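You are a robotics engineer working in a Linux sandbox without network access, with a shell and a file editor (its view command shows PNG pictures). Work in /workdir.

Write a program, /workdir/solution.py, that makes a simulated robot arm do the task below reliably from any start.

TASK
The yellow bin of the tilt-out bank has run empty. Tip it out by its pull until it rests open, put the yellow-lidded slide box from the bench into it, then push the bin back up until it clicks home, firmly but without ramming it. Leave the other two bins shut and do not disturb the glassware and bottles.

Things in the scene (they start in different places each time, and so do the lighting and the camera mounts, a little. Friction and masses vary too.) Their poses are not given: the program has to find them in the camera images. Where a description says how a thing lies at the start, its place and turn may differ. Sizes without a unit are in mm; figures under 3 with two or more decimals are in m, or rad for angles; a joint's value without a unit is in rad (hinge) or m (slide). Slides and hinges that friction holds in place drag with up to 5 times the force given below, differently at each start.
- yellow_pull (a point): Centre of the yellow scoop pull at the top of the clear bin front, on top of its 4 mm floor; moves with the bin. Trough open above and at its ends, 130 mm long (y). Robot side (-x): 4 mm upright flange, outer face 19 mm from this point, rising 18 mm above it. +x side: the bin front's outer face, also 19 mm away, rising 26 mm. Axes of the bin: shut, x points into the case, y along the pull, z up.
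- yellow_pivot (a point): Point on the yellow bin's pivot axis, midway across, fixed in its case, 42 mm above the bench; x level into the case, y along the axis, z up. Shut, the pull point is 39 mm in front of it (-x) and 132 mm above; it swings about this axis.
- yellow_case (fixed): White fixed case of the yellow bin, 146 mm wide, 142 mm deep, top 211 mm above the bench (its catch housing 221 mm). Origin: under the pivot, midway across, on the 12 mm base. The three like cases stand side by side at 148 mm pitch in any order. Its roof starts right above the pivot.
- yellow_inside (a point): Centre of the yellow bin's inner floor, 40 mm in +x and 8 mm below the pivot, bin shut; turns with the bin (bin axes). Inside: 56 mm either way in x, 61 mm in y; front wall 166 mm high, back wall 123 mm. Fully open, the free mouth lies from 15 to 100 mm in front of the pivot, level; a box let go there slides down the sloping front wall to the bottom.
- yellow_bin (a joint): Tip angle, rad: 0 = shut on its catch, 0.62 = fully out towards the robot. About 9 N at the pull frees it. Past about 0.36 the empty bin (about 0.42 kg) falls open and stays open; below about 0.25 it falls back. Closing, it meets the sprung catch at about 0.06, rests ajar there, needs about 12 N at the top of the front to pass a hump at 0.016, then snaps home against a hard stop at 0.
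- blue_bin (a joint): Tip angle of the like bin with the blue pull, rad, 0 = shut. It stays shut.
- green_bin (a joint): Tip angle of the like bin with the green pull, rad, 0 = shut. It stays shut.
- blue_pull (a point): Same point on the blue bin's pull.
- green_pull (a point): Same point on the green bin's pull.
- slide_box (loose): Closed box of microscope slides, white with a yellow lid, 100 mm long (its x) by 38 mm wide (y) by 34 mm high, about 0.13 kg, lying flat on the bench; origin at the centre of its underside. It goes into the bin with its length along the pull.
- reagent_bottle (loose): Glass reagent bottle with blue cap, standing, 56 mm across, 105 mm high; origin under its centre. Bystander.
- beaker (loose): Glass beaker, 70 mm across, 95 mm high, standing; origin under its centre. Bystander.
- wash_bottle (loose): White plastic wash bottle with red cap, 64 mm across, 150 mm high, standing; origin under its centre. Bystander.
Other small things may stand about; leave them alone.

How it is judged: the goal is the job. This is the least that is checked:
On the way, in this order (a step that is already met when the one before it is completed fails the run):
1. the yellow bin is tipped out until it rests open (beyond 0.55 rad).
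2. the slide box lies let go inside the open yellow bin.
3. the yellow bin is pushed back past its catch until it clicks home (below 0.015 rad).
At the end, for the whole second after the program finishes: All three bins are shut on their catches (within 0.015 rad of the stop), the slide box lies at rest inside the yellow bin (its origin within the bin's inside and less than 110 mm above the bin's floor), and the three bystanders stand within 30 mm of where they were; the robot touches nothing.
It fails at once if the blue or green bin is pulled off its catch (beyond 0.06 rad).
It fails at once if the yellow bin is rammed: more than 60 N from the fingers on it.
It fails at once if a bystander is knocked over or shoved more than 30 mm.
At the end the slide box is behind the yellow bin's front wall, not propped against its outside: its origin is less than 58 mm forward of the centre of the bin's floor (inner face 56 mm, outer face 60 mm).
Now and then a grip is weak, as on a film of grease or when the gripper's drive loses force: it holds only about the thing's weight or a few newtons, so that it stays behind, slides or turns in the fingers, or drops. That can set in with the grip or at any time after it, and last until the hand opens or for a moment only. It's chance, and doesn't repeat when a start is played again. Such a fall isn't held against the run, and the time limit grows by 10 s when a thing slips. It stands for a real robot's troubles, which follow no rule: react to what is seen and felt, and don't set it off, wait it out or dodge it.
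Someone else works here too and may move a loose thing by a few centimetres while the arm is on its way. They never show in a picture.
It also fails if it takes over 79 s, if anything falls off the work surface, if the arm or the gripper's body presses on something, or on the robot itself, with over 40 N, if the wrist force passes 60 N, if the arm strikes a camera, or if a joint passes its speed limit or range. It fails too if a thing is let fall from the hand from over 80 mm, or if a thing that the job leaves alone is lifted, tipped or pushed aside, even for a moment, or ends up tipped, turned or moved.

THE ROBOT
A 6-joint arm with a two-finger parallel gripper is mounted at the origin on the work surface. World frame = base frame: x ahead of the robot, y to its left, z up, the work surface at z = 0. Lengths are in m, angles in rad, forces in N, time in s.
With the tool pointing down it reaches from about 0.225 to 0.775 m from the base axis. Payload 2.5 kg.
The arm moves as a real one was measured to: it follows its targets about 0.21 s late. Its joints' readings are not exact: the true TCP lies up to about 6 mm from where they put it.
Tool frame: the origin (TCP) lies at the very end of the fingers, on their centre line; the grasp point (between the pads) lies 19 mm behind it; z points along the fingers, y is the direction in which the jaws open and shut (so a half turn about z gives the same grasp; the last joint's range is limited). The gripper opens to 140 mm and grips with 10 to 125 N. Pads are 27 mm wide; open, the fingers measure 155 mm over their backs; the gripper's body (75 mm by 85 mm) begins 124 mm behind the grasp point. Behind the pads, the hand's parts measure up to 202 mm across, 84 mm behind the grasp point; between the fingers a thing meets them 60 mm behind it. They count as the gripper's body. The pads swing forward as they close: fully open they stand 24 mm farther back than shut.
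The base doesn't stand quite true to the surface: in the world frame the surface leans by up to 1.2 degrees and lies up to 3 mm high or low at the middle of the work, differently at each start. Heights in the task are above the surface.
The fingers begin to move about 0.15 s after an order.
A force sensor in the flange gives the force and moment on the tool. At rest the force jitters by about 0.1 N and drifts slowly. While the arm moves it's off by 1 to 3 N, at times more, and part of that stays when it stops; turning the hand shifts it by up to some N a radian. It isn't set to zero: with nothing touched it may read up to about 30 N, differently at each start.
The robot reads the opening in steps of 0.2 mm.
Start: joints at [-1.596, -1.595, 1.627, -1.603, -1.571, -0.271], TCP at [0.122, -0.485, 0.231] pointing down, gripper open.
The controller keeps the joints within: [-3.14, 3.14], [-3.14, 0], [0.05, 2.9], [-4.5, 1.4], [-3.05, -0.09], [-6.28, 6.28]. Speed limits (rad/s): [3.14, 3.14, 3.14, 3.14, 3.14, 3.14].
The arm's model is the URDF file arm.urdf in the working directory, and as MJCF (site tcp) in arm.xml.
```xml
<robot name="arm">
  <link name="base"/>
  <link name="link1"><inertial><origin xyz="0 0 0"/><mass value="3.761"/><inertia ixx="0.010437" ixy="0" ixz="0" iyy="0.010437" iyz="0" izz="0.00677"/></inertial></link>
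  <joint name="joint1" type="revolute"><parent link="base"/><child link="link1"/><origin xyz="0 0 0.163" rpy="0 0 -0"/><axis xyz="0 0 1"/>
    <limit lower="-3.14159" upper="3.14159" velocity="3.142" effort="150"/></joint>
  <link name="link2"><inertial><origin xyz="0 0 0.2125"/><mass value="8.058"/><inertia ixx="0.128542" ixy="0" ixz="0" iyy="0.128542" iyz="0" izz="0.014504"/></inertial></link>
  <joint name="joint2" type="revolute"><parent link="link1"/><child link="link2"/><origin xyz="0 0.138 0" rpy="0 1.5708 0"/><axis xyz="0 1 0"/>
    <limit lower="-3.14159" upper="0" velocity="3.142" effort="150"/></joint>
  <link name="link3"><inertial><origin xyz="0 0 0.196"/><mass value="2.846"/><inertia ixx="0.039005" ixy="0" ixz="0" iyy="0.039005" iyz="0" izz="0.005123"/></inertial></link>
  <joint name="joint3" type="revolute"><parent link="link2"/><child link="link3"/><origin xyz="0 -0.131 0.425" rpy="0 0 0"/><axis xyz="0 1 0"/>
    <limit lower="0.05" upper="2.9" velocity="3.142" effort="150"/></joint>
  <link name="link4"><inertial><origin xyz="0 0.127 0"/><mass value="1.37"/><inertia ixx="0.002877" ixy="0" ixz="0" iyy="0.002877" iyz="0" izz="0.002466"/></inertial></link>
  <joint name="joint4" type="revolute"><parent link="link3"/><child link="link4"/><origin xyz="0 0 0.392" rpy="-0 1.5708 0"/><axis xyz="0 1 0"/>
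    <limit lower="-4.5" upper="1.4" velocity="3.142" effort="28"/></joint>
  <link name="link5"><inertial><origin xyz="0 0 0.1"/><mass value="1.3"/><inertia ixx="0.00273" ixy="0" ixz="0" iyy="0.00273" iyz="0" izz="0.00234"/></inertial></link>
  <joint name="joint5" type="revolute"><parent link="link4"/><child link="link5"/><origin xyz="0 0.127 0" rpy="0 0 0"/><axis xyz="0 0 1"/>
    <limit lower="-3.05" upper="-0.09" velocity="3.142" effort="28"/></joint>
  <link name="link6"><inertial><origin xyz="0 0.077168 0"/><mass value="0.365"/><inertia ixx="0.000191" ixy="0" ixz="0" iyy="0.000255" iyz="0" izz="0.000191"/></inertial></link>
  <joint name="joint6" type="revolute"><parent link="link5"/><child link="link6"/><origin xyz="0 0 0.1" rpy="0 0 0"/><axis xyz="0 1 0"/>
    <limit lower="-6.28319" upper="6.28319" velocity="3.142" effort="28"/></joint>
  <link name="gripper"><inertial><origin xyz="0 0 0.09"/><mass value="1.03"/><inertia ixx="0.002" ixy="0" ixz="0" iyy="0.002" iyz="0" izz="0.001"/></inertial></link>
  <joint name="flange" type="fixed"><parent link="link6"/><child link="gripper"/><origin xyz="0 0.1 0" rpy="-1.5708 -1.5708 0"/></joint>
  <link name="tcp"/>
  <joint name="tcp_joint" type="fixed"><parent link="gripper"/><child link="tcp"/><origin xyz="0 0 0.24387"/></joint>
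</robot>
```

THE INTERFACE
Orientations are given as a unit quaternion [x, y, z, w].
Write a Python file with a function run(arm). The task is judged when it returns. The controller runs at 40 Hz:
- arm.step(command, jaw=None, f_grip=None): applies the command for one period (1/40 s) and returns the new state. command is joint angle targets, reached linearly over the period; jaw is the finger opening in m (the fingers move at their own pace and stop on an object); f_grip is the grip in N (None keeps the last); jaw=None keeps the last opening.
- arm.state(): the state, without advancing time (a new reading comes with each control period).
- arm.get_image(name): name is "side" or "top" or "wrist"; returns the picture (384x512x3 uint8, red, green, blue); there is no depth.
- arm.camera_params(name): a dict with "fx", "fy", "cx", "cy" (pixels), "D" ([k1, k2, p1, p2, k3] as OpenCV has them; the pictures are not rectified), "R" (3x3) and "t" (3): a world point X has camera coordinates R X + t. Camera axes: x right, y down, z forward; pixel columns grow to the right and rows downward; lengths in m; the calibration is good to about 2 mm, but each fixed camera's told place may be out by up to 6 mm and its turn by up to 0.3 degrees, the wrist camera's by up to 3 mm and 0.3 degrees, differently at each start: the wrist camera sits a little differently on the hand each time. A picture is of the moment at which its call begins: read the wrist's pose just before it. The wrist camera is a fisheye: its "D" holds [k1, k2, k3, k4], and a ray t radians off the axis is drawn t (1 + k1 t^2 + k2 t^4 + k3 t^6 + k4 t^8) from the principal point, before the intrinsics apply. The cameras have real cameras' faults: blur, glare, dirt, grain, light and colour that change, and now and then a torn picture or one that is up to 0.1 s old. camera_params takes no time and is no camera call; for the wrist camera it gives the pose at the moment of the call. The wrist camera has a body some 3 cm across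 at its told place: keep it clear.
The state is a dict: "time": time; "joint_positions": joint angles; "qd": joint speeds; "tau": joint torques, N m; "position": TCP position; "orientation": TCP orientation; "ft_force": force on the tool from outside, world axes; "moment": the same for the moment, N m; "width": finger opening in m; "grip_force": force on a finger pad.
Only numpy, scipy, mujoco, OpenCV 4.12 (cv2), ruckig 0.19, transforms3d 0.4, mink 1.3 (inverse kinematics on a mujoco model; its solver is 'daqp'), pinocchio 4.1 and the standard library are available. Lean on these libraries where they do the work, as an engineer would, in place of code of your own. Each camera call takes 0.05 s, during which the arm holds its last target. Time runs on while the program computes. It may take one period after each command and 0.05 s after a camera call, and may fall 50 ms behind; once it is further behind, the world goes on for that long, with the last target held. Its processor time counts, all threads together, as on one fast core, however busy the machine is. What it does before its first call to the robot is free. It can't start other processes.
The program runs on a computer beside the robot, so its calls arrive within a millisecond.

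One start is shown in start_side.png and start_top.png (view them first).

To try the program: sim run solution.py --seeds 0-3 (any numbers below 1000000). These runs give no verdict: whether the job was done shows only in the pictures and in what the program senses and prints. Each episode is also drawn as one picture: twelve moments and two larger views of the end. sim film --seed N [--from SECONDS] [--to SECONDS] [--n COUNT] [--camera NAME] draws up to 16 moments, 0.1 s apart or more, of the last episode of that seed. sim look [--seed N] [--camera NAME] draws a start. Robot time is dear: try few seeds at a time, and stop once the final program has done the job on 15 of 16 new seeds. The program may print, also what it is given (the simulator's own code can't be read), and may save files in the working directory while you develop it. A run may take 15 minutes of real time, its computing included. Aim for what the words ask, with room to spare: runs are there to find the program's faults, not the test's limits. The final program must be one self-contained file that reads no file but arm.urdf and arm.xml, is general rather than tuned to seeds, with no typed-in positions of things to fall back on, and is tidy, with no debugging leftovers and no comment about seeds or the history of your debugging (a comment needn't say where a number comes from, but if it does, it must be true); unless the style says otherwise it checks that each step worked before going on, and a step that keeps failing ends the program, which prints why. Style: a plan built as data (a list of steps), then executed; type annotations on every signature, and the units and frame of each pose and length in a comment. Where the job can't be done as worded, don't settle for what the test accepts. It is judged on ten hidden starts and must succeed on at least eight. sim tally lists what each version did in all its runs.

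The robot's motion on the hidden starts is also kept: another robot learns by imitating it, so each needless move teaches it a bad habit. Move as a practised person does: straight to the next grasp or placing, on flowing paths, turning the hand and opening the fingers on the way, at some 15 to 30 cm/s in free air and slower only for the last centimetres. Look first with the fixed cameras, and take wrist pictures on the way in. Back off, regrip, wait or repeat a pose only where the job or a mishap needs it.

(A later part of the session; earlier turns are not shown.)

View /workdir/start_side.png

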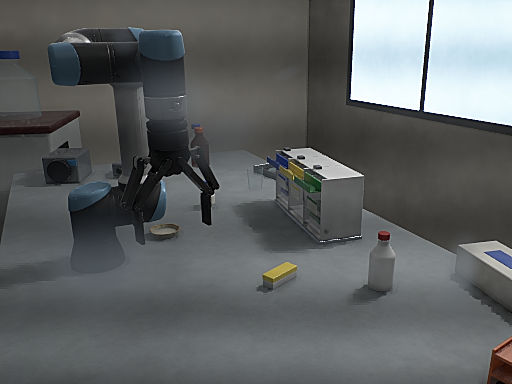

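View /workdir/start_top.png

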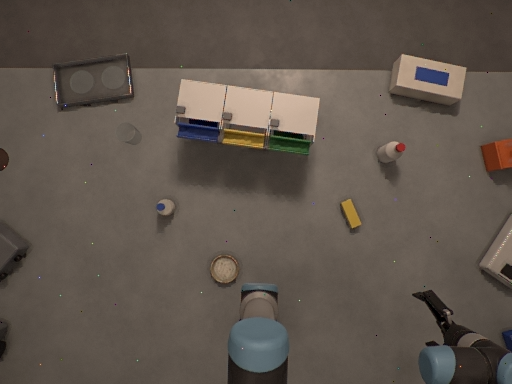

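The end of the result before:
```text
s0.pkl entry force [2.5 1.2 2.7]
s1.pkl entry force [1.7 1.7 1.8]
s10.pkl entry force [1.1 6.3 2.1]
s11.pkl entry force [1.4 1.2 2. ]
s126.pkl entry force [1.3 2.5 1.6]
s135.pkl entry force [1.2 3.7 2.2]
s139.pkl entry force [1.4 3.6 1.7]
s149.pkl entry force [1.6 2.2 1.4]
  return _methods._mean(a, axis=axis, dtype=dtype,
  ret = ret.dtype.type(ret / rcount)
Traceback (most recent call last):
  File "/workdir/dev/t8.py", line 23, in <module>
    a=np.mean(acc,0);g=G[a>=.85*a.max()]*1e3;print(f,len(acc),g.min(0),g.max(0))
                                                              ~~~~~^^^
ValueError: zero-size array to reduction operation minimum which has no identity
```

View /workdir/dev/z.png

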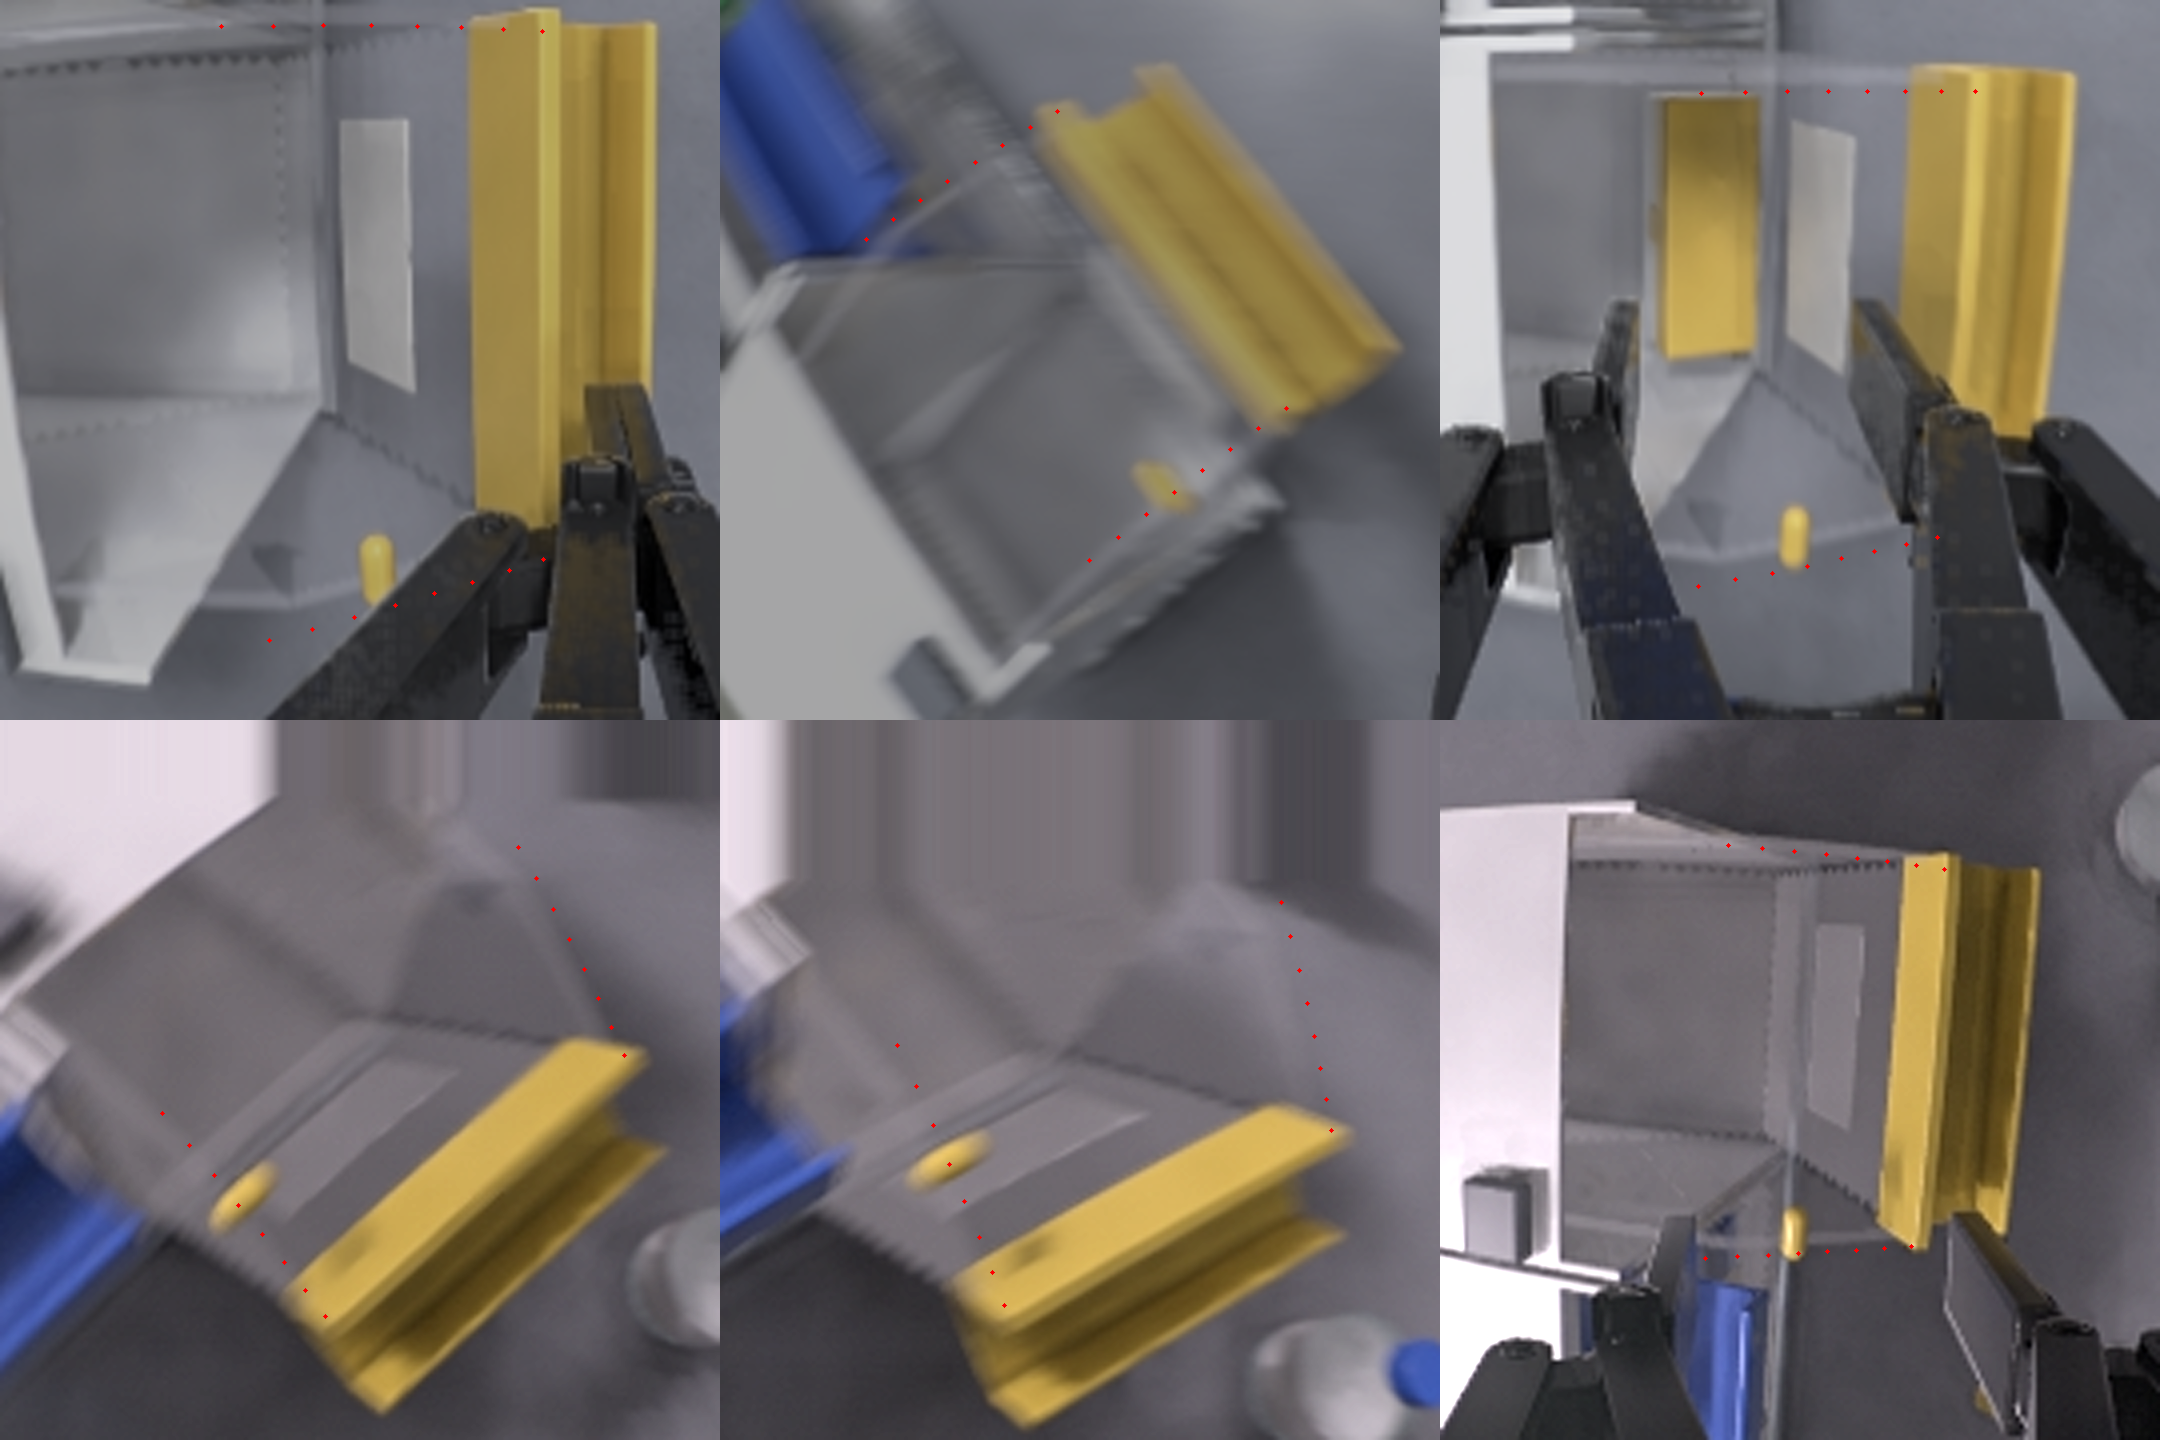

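```bash
cd /workdir; PYTHONPATH=dev python - <<'E'
from ed import Ed
with Ed() as e:
    e.span("# The hand with the box in the bin's mouth",'LIFT_OFF =','''# The hand where it lets go, deep in the mouth and leaning to clear the roof; m and rad, bank frame.
RELEASE = pose(x=-0.036, y=-0.003, z=0.090, ry=-0.32)
# The way there, (x, z) in m from that pose. It passes behind the peg that the catch holds, which
# juts into the mouth from the bin's +y wall.
OVER_MOUTH, OVER_PEG, UNDER_PEG = (0.008, 0.12), (0.015, 0.085), (0.014, 0.03)
''')
    e.span('        self.sag = 0.0  #','        self.stowed = False','')
    e.rep('    grasp: Grasp\n\n','    grasp: Grasp\n    held: Array  # pose of the gripped box in the hand frame\n\n')
    e.rep('''no firm hold of the box")
''','''no firm hold of the box")
        self.held = np.linalg.inv(grasp.hand)
''')
    e.rep('placed(np.linalg.inv(self.grasp.hand), [BOX_BODY])','placed(self.held, [BOX_BODY])')
    e.span('    def stow_box','        robot.play(self.holding(robot.arriving(route)))','''    def see_slip(self) -> tuple[float, float]:
        """Look how far (m) the held box has shifted along box y, and how much lower it hangs."""
        view, hand = self.robot.look(), self.robot.hand()
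        seen = find_held_box(view, self.box._replace(frame=hand @ self.held))
        if seen is not None:
            self.held = np.linalg.inv(hand) @ seen
        corners = to_parent(self.grasp.hand @ self.held, BOX_BODY.corners())
        return corners[:, 1].mean(), max(-corners[:, 2].min(), 0.0)

    def stow_box(self) -> None:
        """Carry the box over the bin, watching the grip, lower it into the mouth and let go."""
        robot, hand = self.robot, self.box.frame @ self.grasp.hand
        lean = pose(z=-GRASP_HEIGHT) @ self.grasp.hand  # the hand, from an upright one on the box
        over_mouth = Waypoint(self.bank.frame @ RELEASE @ pose(OVER_MOUTH[0], 0, OVER_MOUTH[1]) @ lean)
        route = clearest(hand, ([Waypoint(pose(z=0.025) @ hand, 0.15, 0.25), *way, over_mouth]
                                for way in self.ways_up()), self.laden_hand(), self.obstacles())
        aside = sag = 0.0
        for _ in self.holding(robot.flowing(route), LIFT_OFF):
            if robot.look_due() and robot.state["time"] - robot.last_look > 0.3:
                aside, sag = self.see_slip()
                if max(abs(aside), sag) > 0.025:
                    raise Mishap("the box slipped in the fingers")
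        release = self.bank.frame @ RELEASE @ pose(y=-aside, z=max(sag - 0.006, 0.0))
        route = [Waypoint(release @ pose(x=x, z=z) @ lean, speed, 0.25)
                 for (x, z), speed in ((OVER_PEG, 0.13), (UNDER_PEG, 0.12), ((0.0, 0.0), 0.06))]
''')
    e.span('            start, hand = hand_at(robot.path.goal), self','            if distance(start, hand) < 0.15','''            if self.bank.yellow_bin(self.tip)[0].gap(robot.state["position"]) < 0.04:
                self.lift()
            _, sag = self.see_slip()
            start, hand = hand_at(robot.path.goal), self.box.frame @ self.grasp.hand
            down = [Waypoint(pose(z=sag + lift) @ hand, speed, 0.25)
                    for lift, speed in ((0.025, 0.2), (0.005, 0.05))]
            routes = [[*way, *down] for way in self.ways_up()]
''')
E
cat > dev/injobs.py <<'E'
_h=Job.holding;_f=[1]
def _hold(self,m,after=0.0):
    for _ in _h(self,m,after):
        p=to_local(self.bank.frame,self.robot.state['position'])
        if _f and abs(p[1])<.01 and p[0]>-.07 and p[2]<.14: _f.pop();self.robot.path=Path(self.robot.hand());raise Mishap('forced')
        yield
Job.holding=_hold
E
sed -i "s/if f\[9:-4\] in(.*):/if 0:/; s/^for k,t in((5006.*//; s/^cv2.imwrite.*//; s/sorted(glob.glob('dev.rec.s\*.pkl'))/[f'dev\/rec\/s{k}.pkl' for k in sys.argv[1:]]/; s/<.006/<.009/" dev/t8.py
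python -B -c "import solution" && python dev/go.py 5006,10,149 | grep -v drawn;  python dev/go.py 135 dev/injobs.py | grep -v drawn; python dev/t8.py 5006 10 149 135; python dev/ends.py 5006 10 149 135
```

View /workdir/dev/z.png

```text
seed 5006: ran (17.87 s)
  peaks: {'wrist_N': 17.95, 'joint_speed': 0.55}
    Done: the slide box is in the yellow bin and the bin is shut.
    survey 0.0 | hook 3.8 | tip 5.5 (0.620) | choose 5.5 | grip 8.5 | stow 12.9 | push 16.5 (0.001)
seed 10: ran (18.35 s, 0.05 s of it while the program computed)
  peaks: {'wrist_N': 17.01, 'joint_speed': 0.31}
    Done: the slide box is in the yellow bin and the bin is shut.
    survey 0.0 | hook 3.2 | tip 4.9 (0.620) | choose 4.9 | grip 8.5 | stow 13.4 | push 17.0 (0.001)
seed 149: ran (16.97 s, 0.07 s of it while the program computed)
  peaks: {'wrist_N': 18.04, 'joint_speed': 0.29}; upsets: ['slide_box was moved 23 mm at 4.1 s']
    grasp [ 0.     0.     0.015 -0.25   0.     0.   ] (0.066, True)
    Done: the slide box is in the yellow bin and the bin is shut.
    survey 0.0 | hook 3.8 | tip 5.6 (0.620) | choose 5.6 | grip 8.0 | stow 12.0 | push 15.6 (0.001)
3 run
seed 135: ran (27.22 s)
  peaks: {'wrist_N': 15.76, 'joint_speed': 0.6}
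    11.7 s, stow the box: forced
    Done: the slide box is in the yellow bin and the bin is shut.
    survey 0.0 | hook 3.7 | tip 5.4 (0.620) | choose 5.4 | grip 8.5 | choose 16.3 | grip 17.8 | stow 22.3 | push 25.9 (0.005)
1 run
s5006.pkl entry force [1.  1.2 2.6]
s10.pkl entry force [1.  1.1 1.6]
s149.pkl entry force [1.3 1.1 1.4]
s135.pkl entry force [1.6 1.1 3.4]
```

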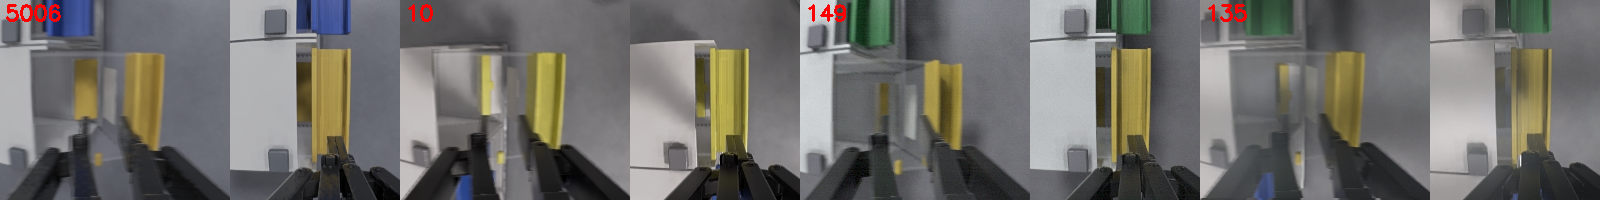

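```bash
cd /workdir; sed -i 's/and is not seen: taken to lie inside, lid down\./and its lid does not show: taken to lie inside./' solution.py; sed -n '100,185p' solution.py; (sim run solution.py --seeds 7000-7007; sim run solution.py --seeds 7008-7015) | sed 's/peaks ([^)]*)/peaks/' > dev/final.txt; grep -v -e drawn -e printed dev/final.txt; python - <<'E'
import re,cv2,numpy as np
F=sorted(re.findall(r'seed (\d+) drawn, picture: (\S+)',open('dev/final.txt').read()))
I=[]
for s,f in F:
    im=cv2.imread(f)[675:];im=np.hstack([cv2.resize(im[165:265,260:330],(280,400),interpolation=cv2.INTER_CUBIC),im[:400,680:1150]]).copy();cv2.putText(im,s,(5,25),0,.8,(0,0,255),2);I.append(im)
for k in(0,1):cv2.imwrite(f'dev/f{k}.png',np.vstack([np.hstack(I[8*k+i:8*k+i+2]) for i in range(0,8,2)]))
E
```

View /workdir/dev/f0.png

View /workdir/dev/f1.png

```text
    """Block from its extents (m) along the parent frame's axes."""
    spans = np.array([x, y, z])
    return Block(pose(*spans.mean(1)), np.ptp(spans, axis=1) / 2, colour)


def placed(frame: Array, blocks: Sequence[Block]) -> list[Block]:
    """Blocks given in a frame, expressed in its parent."""
    return [part._replace(frame=frame @ part.frame) for part in blocks]


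# ---------------------------------------------------------------- shapes of things

BIN_PITCH = 0.148  # m between neighbouring bins, along bank y
BIN_OPEN = 0.62  # rad, tip angle of the fully open bin
PIVOT_HEIGHT = 0.042  # m above the bench
BIN_BODY = block((-0.020, 0.100), (-0.065, 0.065), (-0.012, 0.158))  # m, bin frame
BOX_BODY = block((-0.019, 0.019), (-0.05, 0.05), (0.0, 0.034))  # m, box frame
# What shows of the box from above (m, box frame): its lid, as large as the yellow appears in
# pictures, or after a tumble a side or its underside, for which one mean size serves.
LID = block((-0.0186, 0.0186), (-0.049, 0.049), (0.022, 0.034), "yellow")
PALE_FACE = block((-0.018, 0.018), (-0.049, 0.049), (0.034, 0.036), "pale")
# The gripper's body with the wrist, and the wrist camera; m, hand frame.
PALM = [block((-0.043, 0.043), (-0.038, 0.038), (0.143, 0.300)),
        block((-0.007, 0.037), (-0.100, -0.055), (0.202, 0.246))]
BOTTLES = (("red", 0.032, 0.150), ("blue", 0.028, 0.105))  # cap colour, radius (m), height (m)


def pull_shape(colour: str) -> list[Block]:
    """Flange, floor and back plate of a scoop pull; m, in the frame of its bin."""
    length = (-0.065, 0.065)
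    return [block((-0.058, -0.054), length, (0.128, 0.150), colour),
            block((-0.057, -0.017), length, (0.128, 0.132), colour),
            block((-0.020, -0.016), length, (0.128, 0.158), colour)]


def pad_setback(width: float) -> float:
    """How far (m, along hand z) the fingertips stand behind the TCP at an opening (m)."""
    link = 0.1  # m, length of the links that the fingers swing on
    return link - float(np.sqrt(link ** 2 - (width / 2 - 0.005) ** 2))


def finger_shape(width: float) -> list[Block]:
    """Knuckles, pads and links of the fingers at an opening (m); m, hand frame."""
    inner, tip = width / 2, pad_setback(width)
    parts = [block((-0.068, 0.068), (-0.019, 0.019), (0.145, 0.195))]
    for side in (-1, 1):
        parts += [block((side * near, side * far), (-thick, thick), z) for near, far, thick, z in (
            (inner, inner + 0.008, 0.014, (tip, tip + 0.07)),
            (inner + 0.002, inner + 0.033, 0.017, (tip + 0.07, 0.11)),
            (inner * 0.7, inner / 2 + 0.055, 0.019, (0.11, 0.145)))]
    return parts


class Bank(NamedTuple):
    """The three bins in their cases."""
    frame: Array  # pose of the bank frame in the world
    offsets: dict[str, float]  # each bin's place along bank y, m, by colour

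    def pulls(self, tip: float) -> list[Block]:
        """The three pulls, the yellow one at a tip angle (rad); m, bank frame."""
        return [part for colour, y in self.offsets.items()
                for part in placed(pose(y=y, ry=-tip * (colour == "yellow")), pull_shape(colour))]

    def yellow_bin(self, tip: float) -> list[Block]:
        """The yellow bin with its pull at a tip angle (rad); m, world frame."""
        return placed(self.frame @ pose(ry=-tip), [BIN_BODY, *pull_shape("yellow")])

    def solids(self, tip: float) -> list[Block]:
        """The whole bank with the yellow bin at a tip angle (rad); m, world frame."""
        ys = self.offsets.values()
        fixed = [block((-0.024, 0.122), (min(ys) - 0.075, max(ys) + 0.075), (-PIVOT_HEIGHT, 0.172))]
        fixed += [block((-0.058, -0.016), (y - 0.065, y + 0.065), (0.128, 0.152)) for y in ys if y]
        return placed(self.frame, fixed) + self.yellow_bin(tip)


class Box(NamedTuple):
    """The slide box."""
    frame: Array  # pose of the box frame in the world
    top: Block  # LID or PALE_FACE


# ---------------------------------------------------------------- seeing

CELL = 0.005  # m, side of a cell in a level map of the world


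seed 7000: ran (22.77 s, 0.05 s of it while the program computed)
  peaks: {'wrist_N': 17.66, 'joint_speed': 0.52}
    8.1 s, stow the box: the box slipped in the fingers
    Done: the slide box is in the yellow bin and the bin is shut.
seed 7001: ran (20.24 s, 0.07 s of it while the program computed)
  peaks: {'wrist_N': 17.42, 'joint_speed': 0.34}
    Done: the slide box is in the yellow bin and the bin is shut.
seed 7002: ran (17.05 s, 0.05 s of it while the program computed)
  peaks: {'wrist_N': 16.03, 'joint_speed': 0.62}
    Done: the slide box is in the yellow bin and the bin is shut.
seed 7003: ran (19.5 s)
  peaks: {'wrist_N': 17.09, 'joint_speed': 0.33}
    Done: the slide box is in the yellow bin and the bin is shut.
seed 7004: ran (17.58 s, 0.06 s of it while the program computed)
  peaks: {'wrist_N': 16.82, 'joint_speed': 0.34}
    Done: the slide box is in the yellow bin and the bin is shut.
seed 7005: ran (22.61 s, 0.06 s of it while the program computed)
  peaks: {'wrist_N': 19.74, 'joint_speed': 0.46}; upsets: ['slide_box was moved 30 mm at 4.9 s']
    6.8 s, grip the box: the box has moved out of reach of this grasp
    Done: the slide box is in the yellow bin and the bin is shut.
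seed 7006: ran (17.61 s, 0.06 s of it while the program computed)
  peaks: {'wrist_N': 14.48, 'joint_speed': 0.29}
    Done: the slide box is in the yellow bin and the bin is shut.
seed 7007: ran (17.07 s)
  peaks: {'wrist_N': 16.76, 'joint_speed': 0.28}; upsets: ['slide_box was moved 20 mm at 6.7 s']
    Done: the slide box is in the yellow bin and the bin is shut.
8 run
seed 7008: ran (20.28 s, 0.06 s of it while the program computed)
  peaks: {'wrist_N': 18.02, 'joint_speed': 0.3}
    9.0 s, stow the box: the box dropped from the fingers
    The box left the hand at the bin's mouth and its lid does not show: taken to lie inside.
    Done: the slide box is in the yellow bin and the bin is shut.
seed 7009: ran (18.57 s)
  peaks: {'wrist_N': 16.02, 'joint_speed': 0.28}
    Done: the slide box is in the yellow bin and the bin is shut.
seed 7010: ran (17.5 s, 0.05 s of it while the program computed)
  peaks: {'wrist_N': 19.34, 'joint_speed': 0.65}
    Done: the slide box is in the yellow bin and the bin is shut.
seed 7011: ran (18.53 s, 0.06 s of it while the program computed)
  peaks: {'wrist_N': 16.93, 'joint_speed': 0.59}; upsets: ['slide_box was moved 20 mm at 1.6 s']
    Done: the slide box is in the yellow bin and the bin is shut.
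seed 7012: ran (16.96 s, 0.06 s of it while the program computed)
  peaks: {'wrist_N': 14.99, 'joint_speed': 0.29}
    Done: the slide box is in the yellow bin and the bin is shut.
seed 7013: ran (17.15 s)
  peaks: {'wrist_N': 16.63, 'joint_speed': 0.5}
    Done: the slide box is in the yellow bin and the bin is shut.
seed 7014: ran (18.42 s)
  peaks: {'wrist_N': 14.66, 'joint_speed': 0.31}
    7.6 s, stow the box: the box dropped from the fingers
    The box left the hand at the bin's mouth and its lid does not show: taken to lie inside.
    Done: the slide box is in the yellow bin and the bin is shut.
seed 7015: ran (18.6 s)
  peaks: {'wrist_N': 16.98, 'joint_speed': 0.31}; upsets: ['slide_box was moved 25 mm at 6.6 s']
    Done: the slide box is in the yellow bin and the bin is shut.
8 run
```

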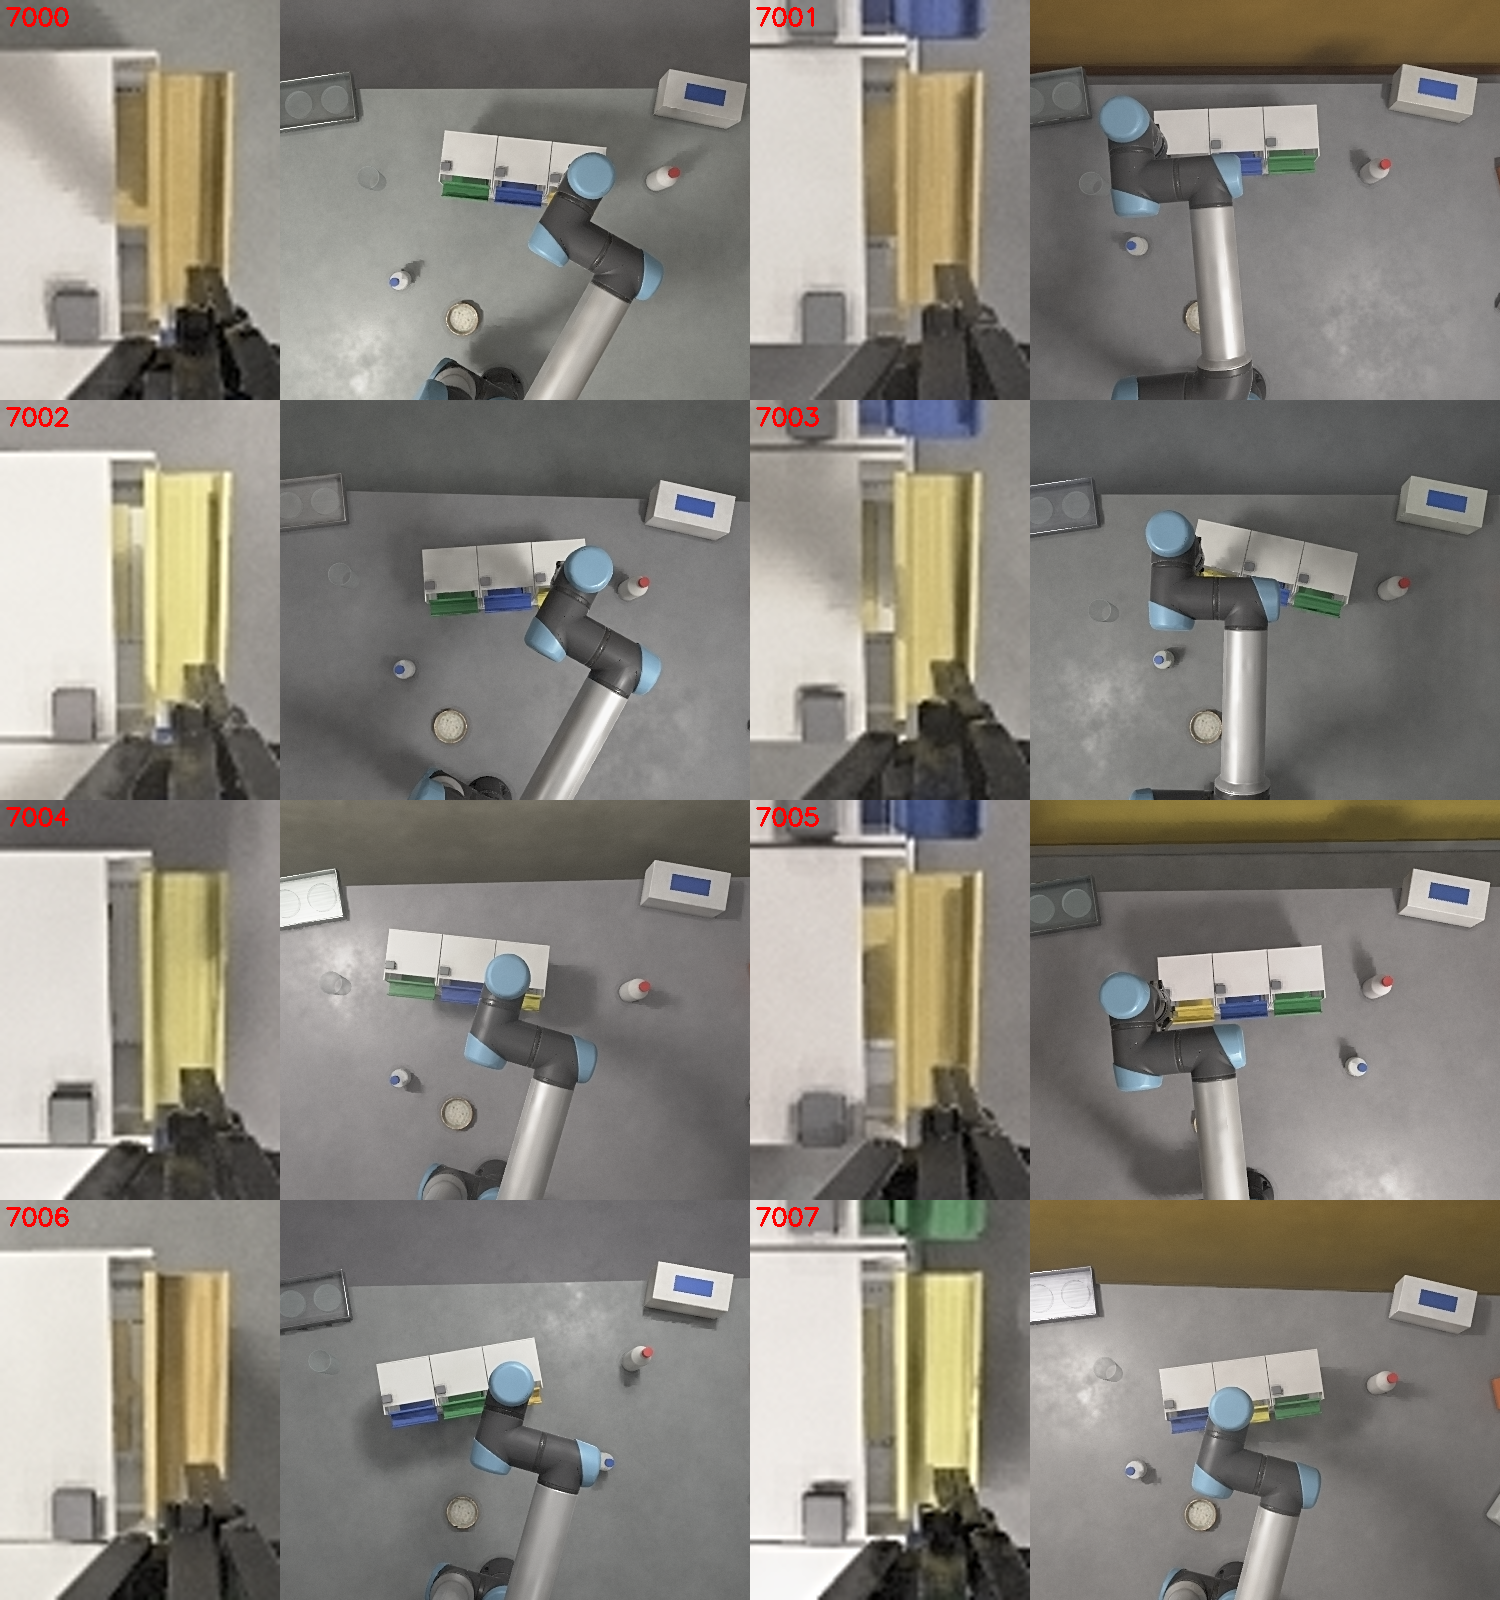

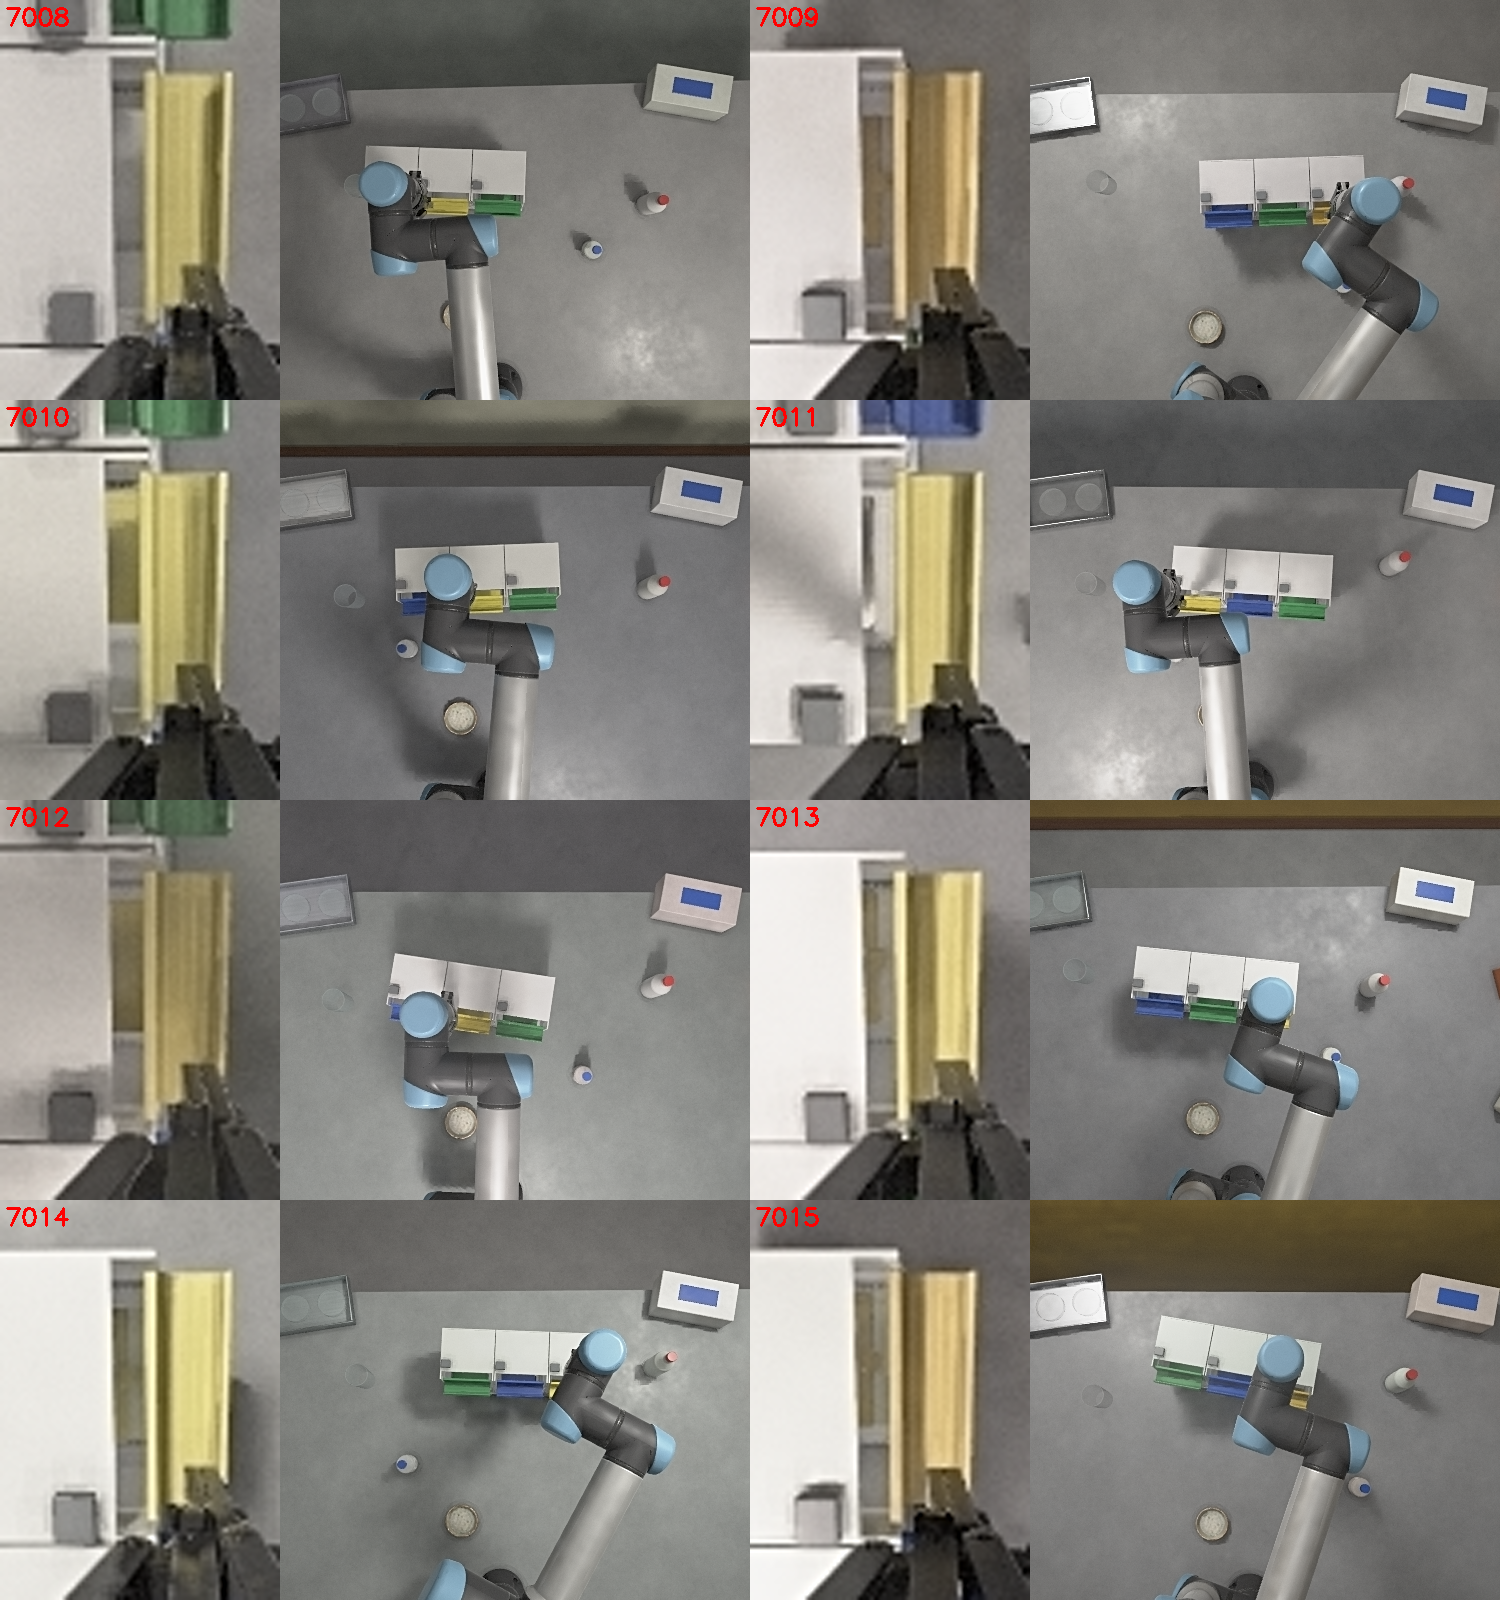

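```bash
cd /workdir; g(){ f=$(sim film --seed $1 --from $2 --to $3 --n 4 --camera wrist | sed 's/picture: //'); cp $f dev/c$1.png; }; g 7004 12.2 13.1; g 7008 14.9 15.8; g 7011 13.1 14.0; g 7000 7.7 9.2; python -c "
import cv2,numpy as np
I=[cv2.imread(f'dev/c{s}.png') for s in (7004,7008,7011,7000)];print(I[0].shape);im=np.vstack(I);cv2.imwrite('dev/z.png',cv2.resize(im,None,fx=1.6,fy=1.6) if len(im)<1300 else np.vstack([np.hstack(I[:2]),np.hstack(I[2:])]))"; sim tally | tail -8; rm -rf __pycache__
```

View /workdir/dev/z.png

```text
(900, 1200, 3)
version 20, dev/recorded.py: 2 runs, on seeds 32-33; peak wrist force 20 N, highest fall 102 mm, largest shift of a thing to be left alone 0 mm
version 21, dev/recorded.py: 1 runs, on seeds 11; peak wrist force 18 N, highest fall 28 mm, largest shift of a thing to be left alone 0 mm
version 22, dev/recorded.py: 1 runs, on seeds 34; peak wrist force 16 N, highest fall 42 mm, largest shift of a thing to be left alone 0 mm
version 23, solution.py: 16 runs, on seeds 5000-5015; peak wrist force 51 N, highest fall 137 mm, largest shift of a thing to be left alone 0 mm
version 24, dev/recorded.py: 1 runs, on seeds 5006; peak wrist force 51 N, highest fall 44 mm, largest shift of a thing to be left alone 0 mm
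version 25, dev/recorded.py: 3 runs, on seeds 10,149,5006; peak wrist force 18 N, highest fall 43 mm, largest shift of a thing to be left alone 0 mm
version 26, dev/recorded.py: 1 runs, on seeds 135; peak wrist force 16 N, highest fall 20 mm, largest shift of a thing to be left alone 0 mm
version 27, solution.py as it stands: 16 runs, on seeds 7000-7015; peak wrist force 20 N, highest fall 37 mm, largest shift of a thing to be left alone 0 mm
```

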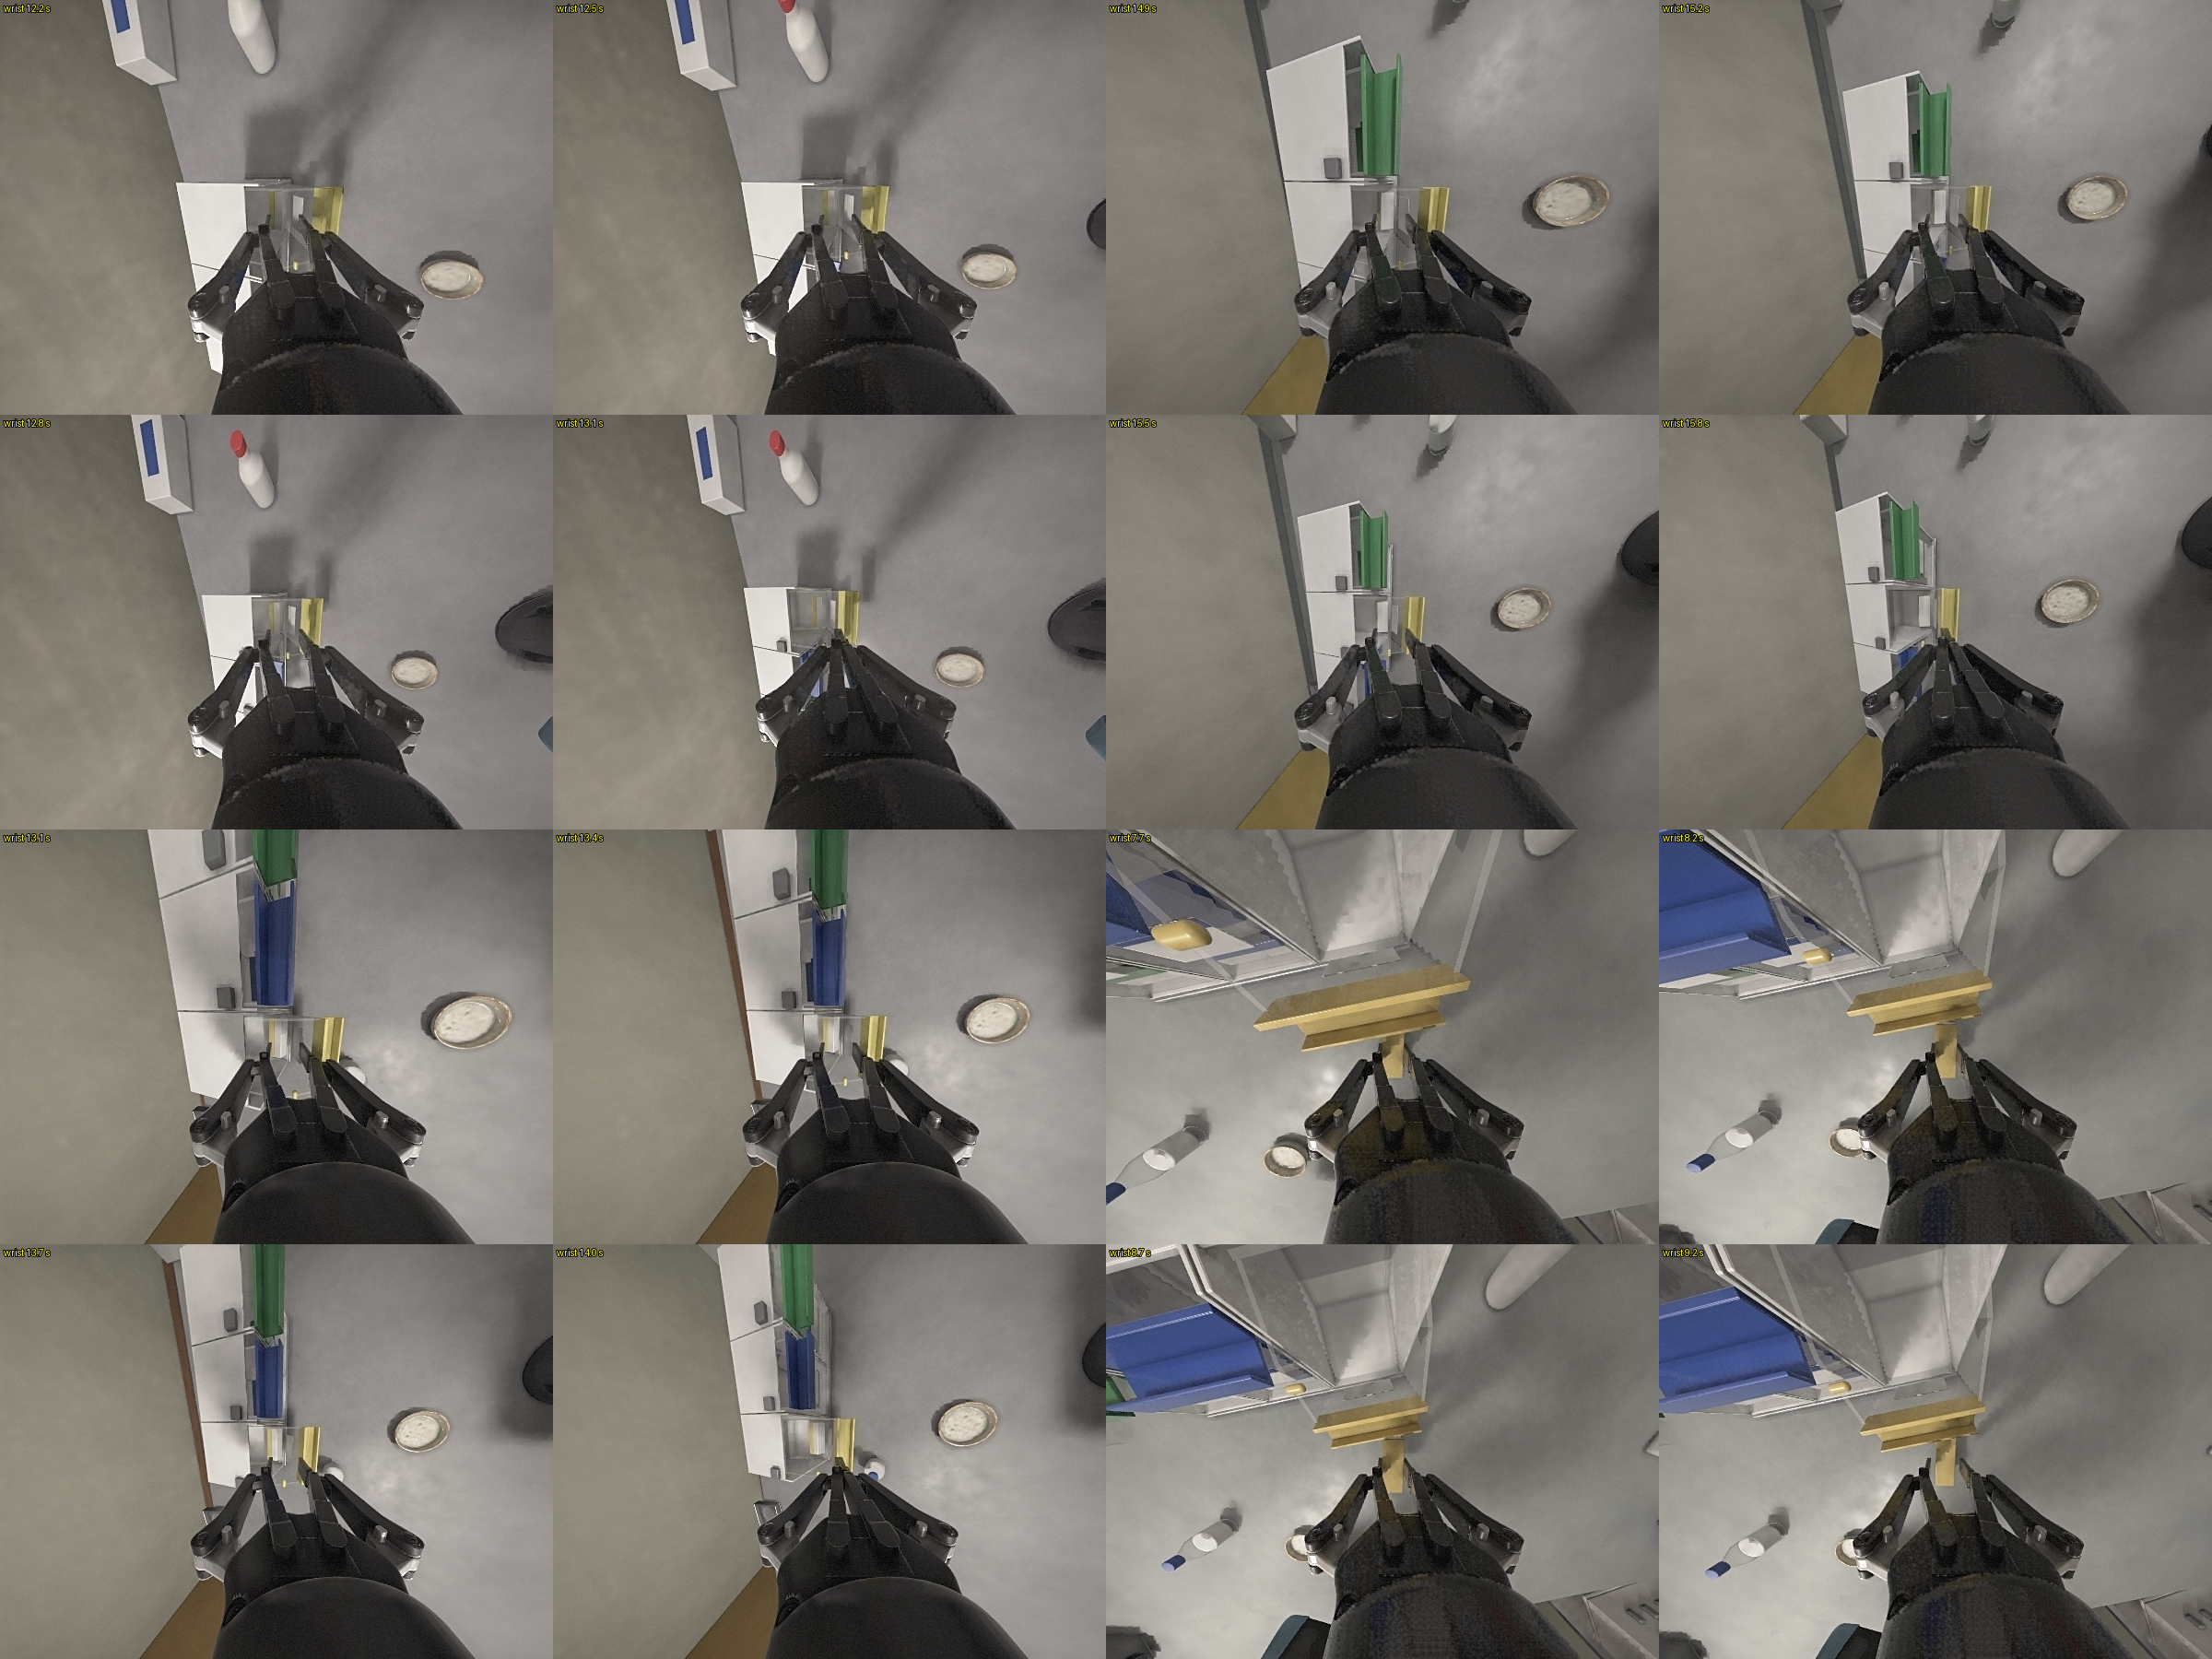

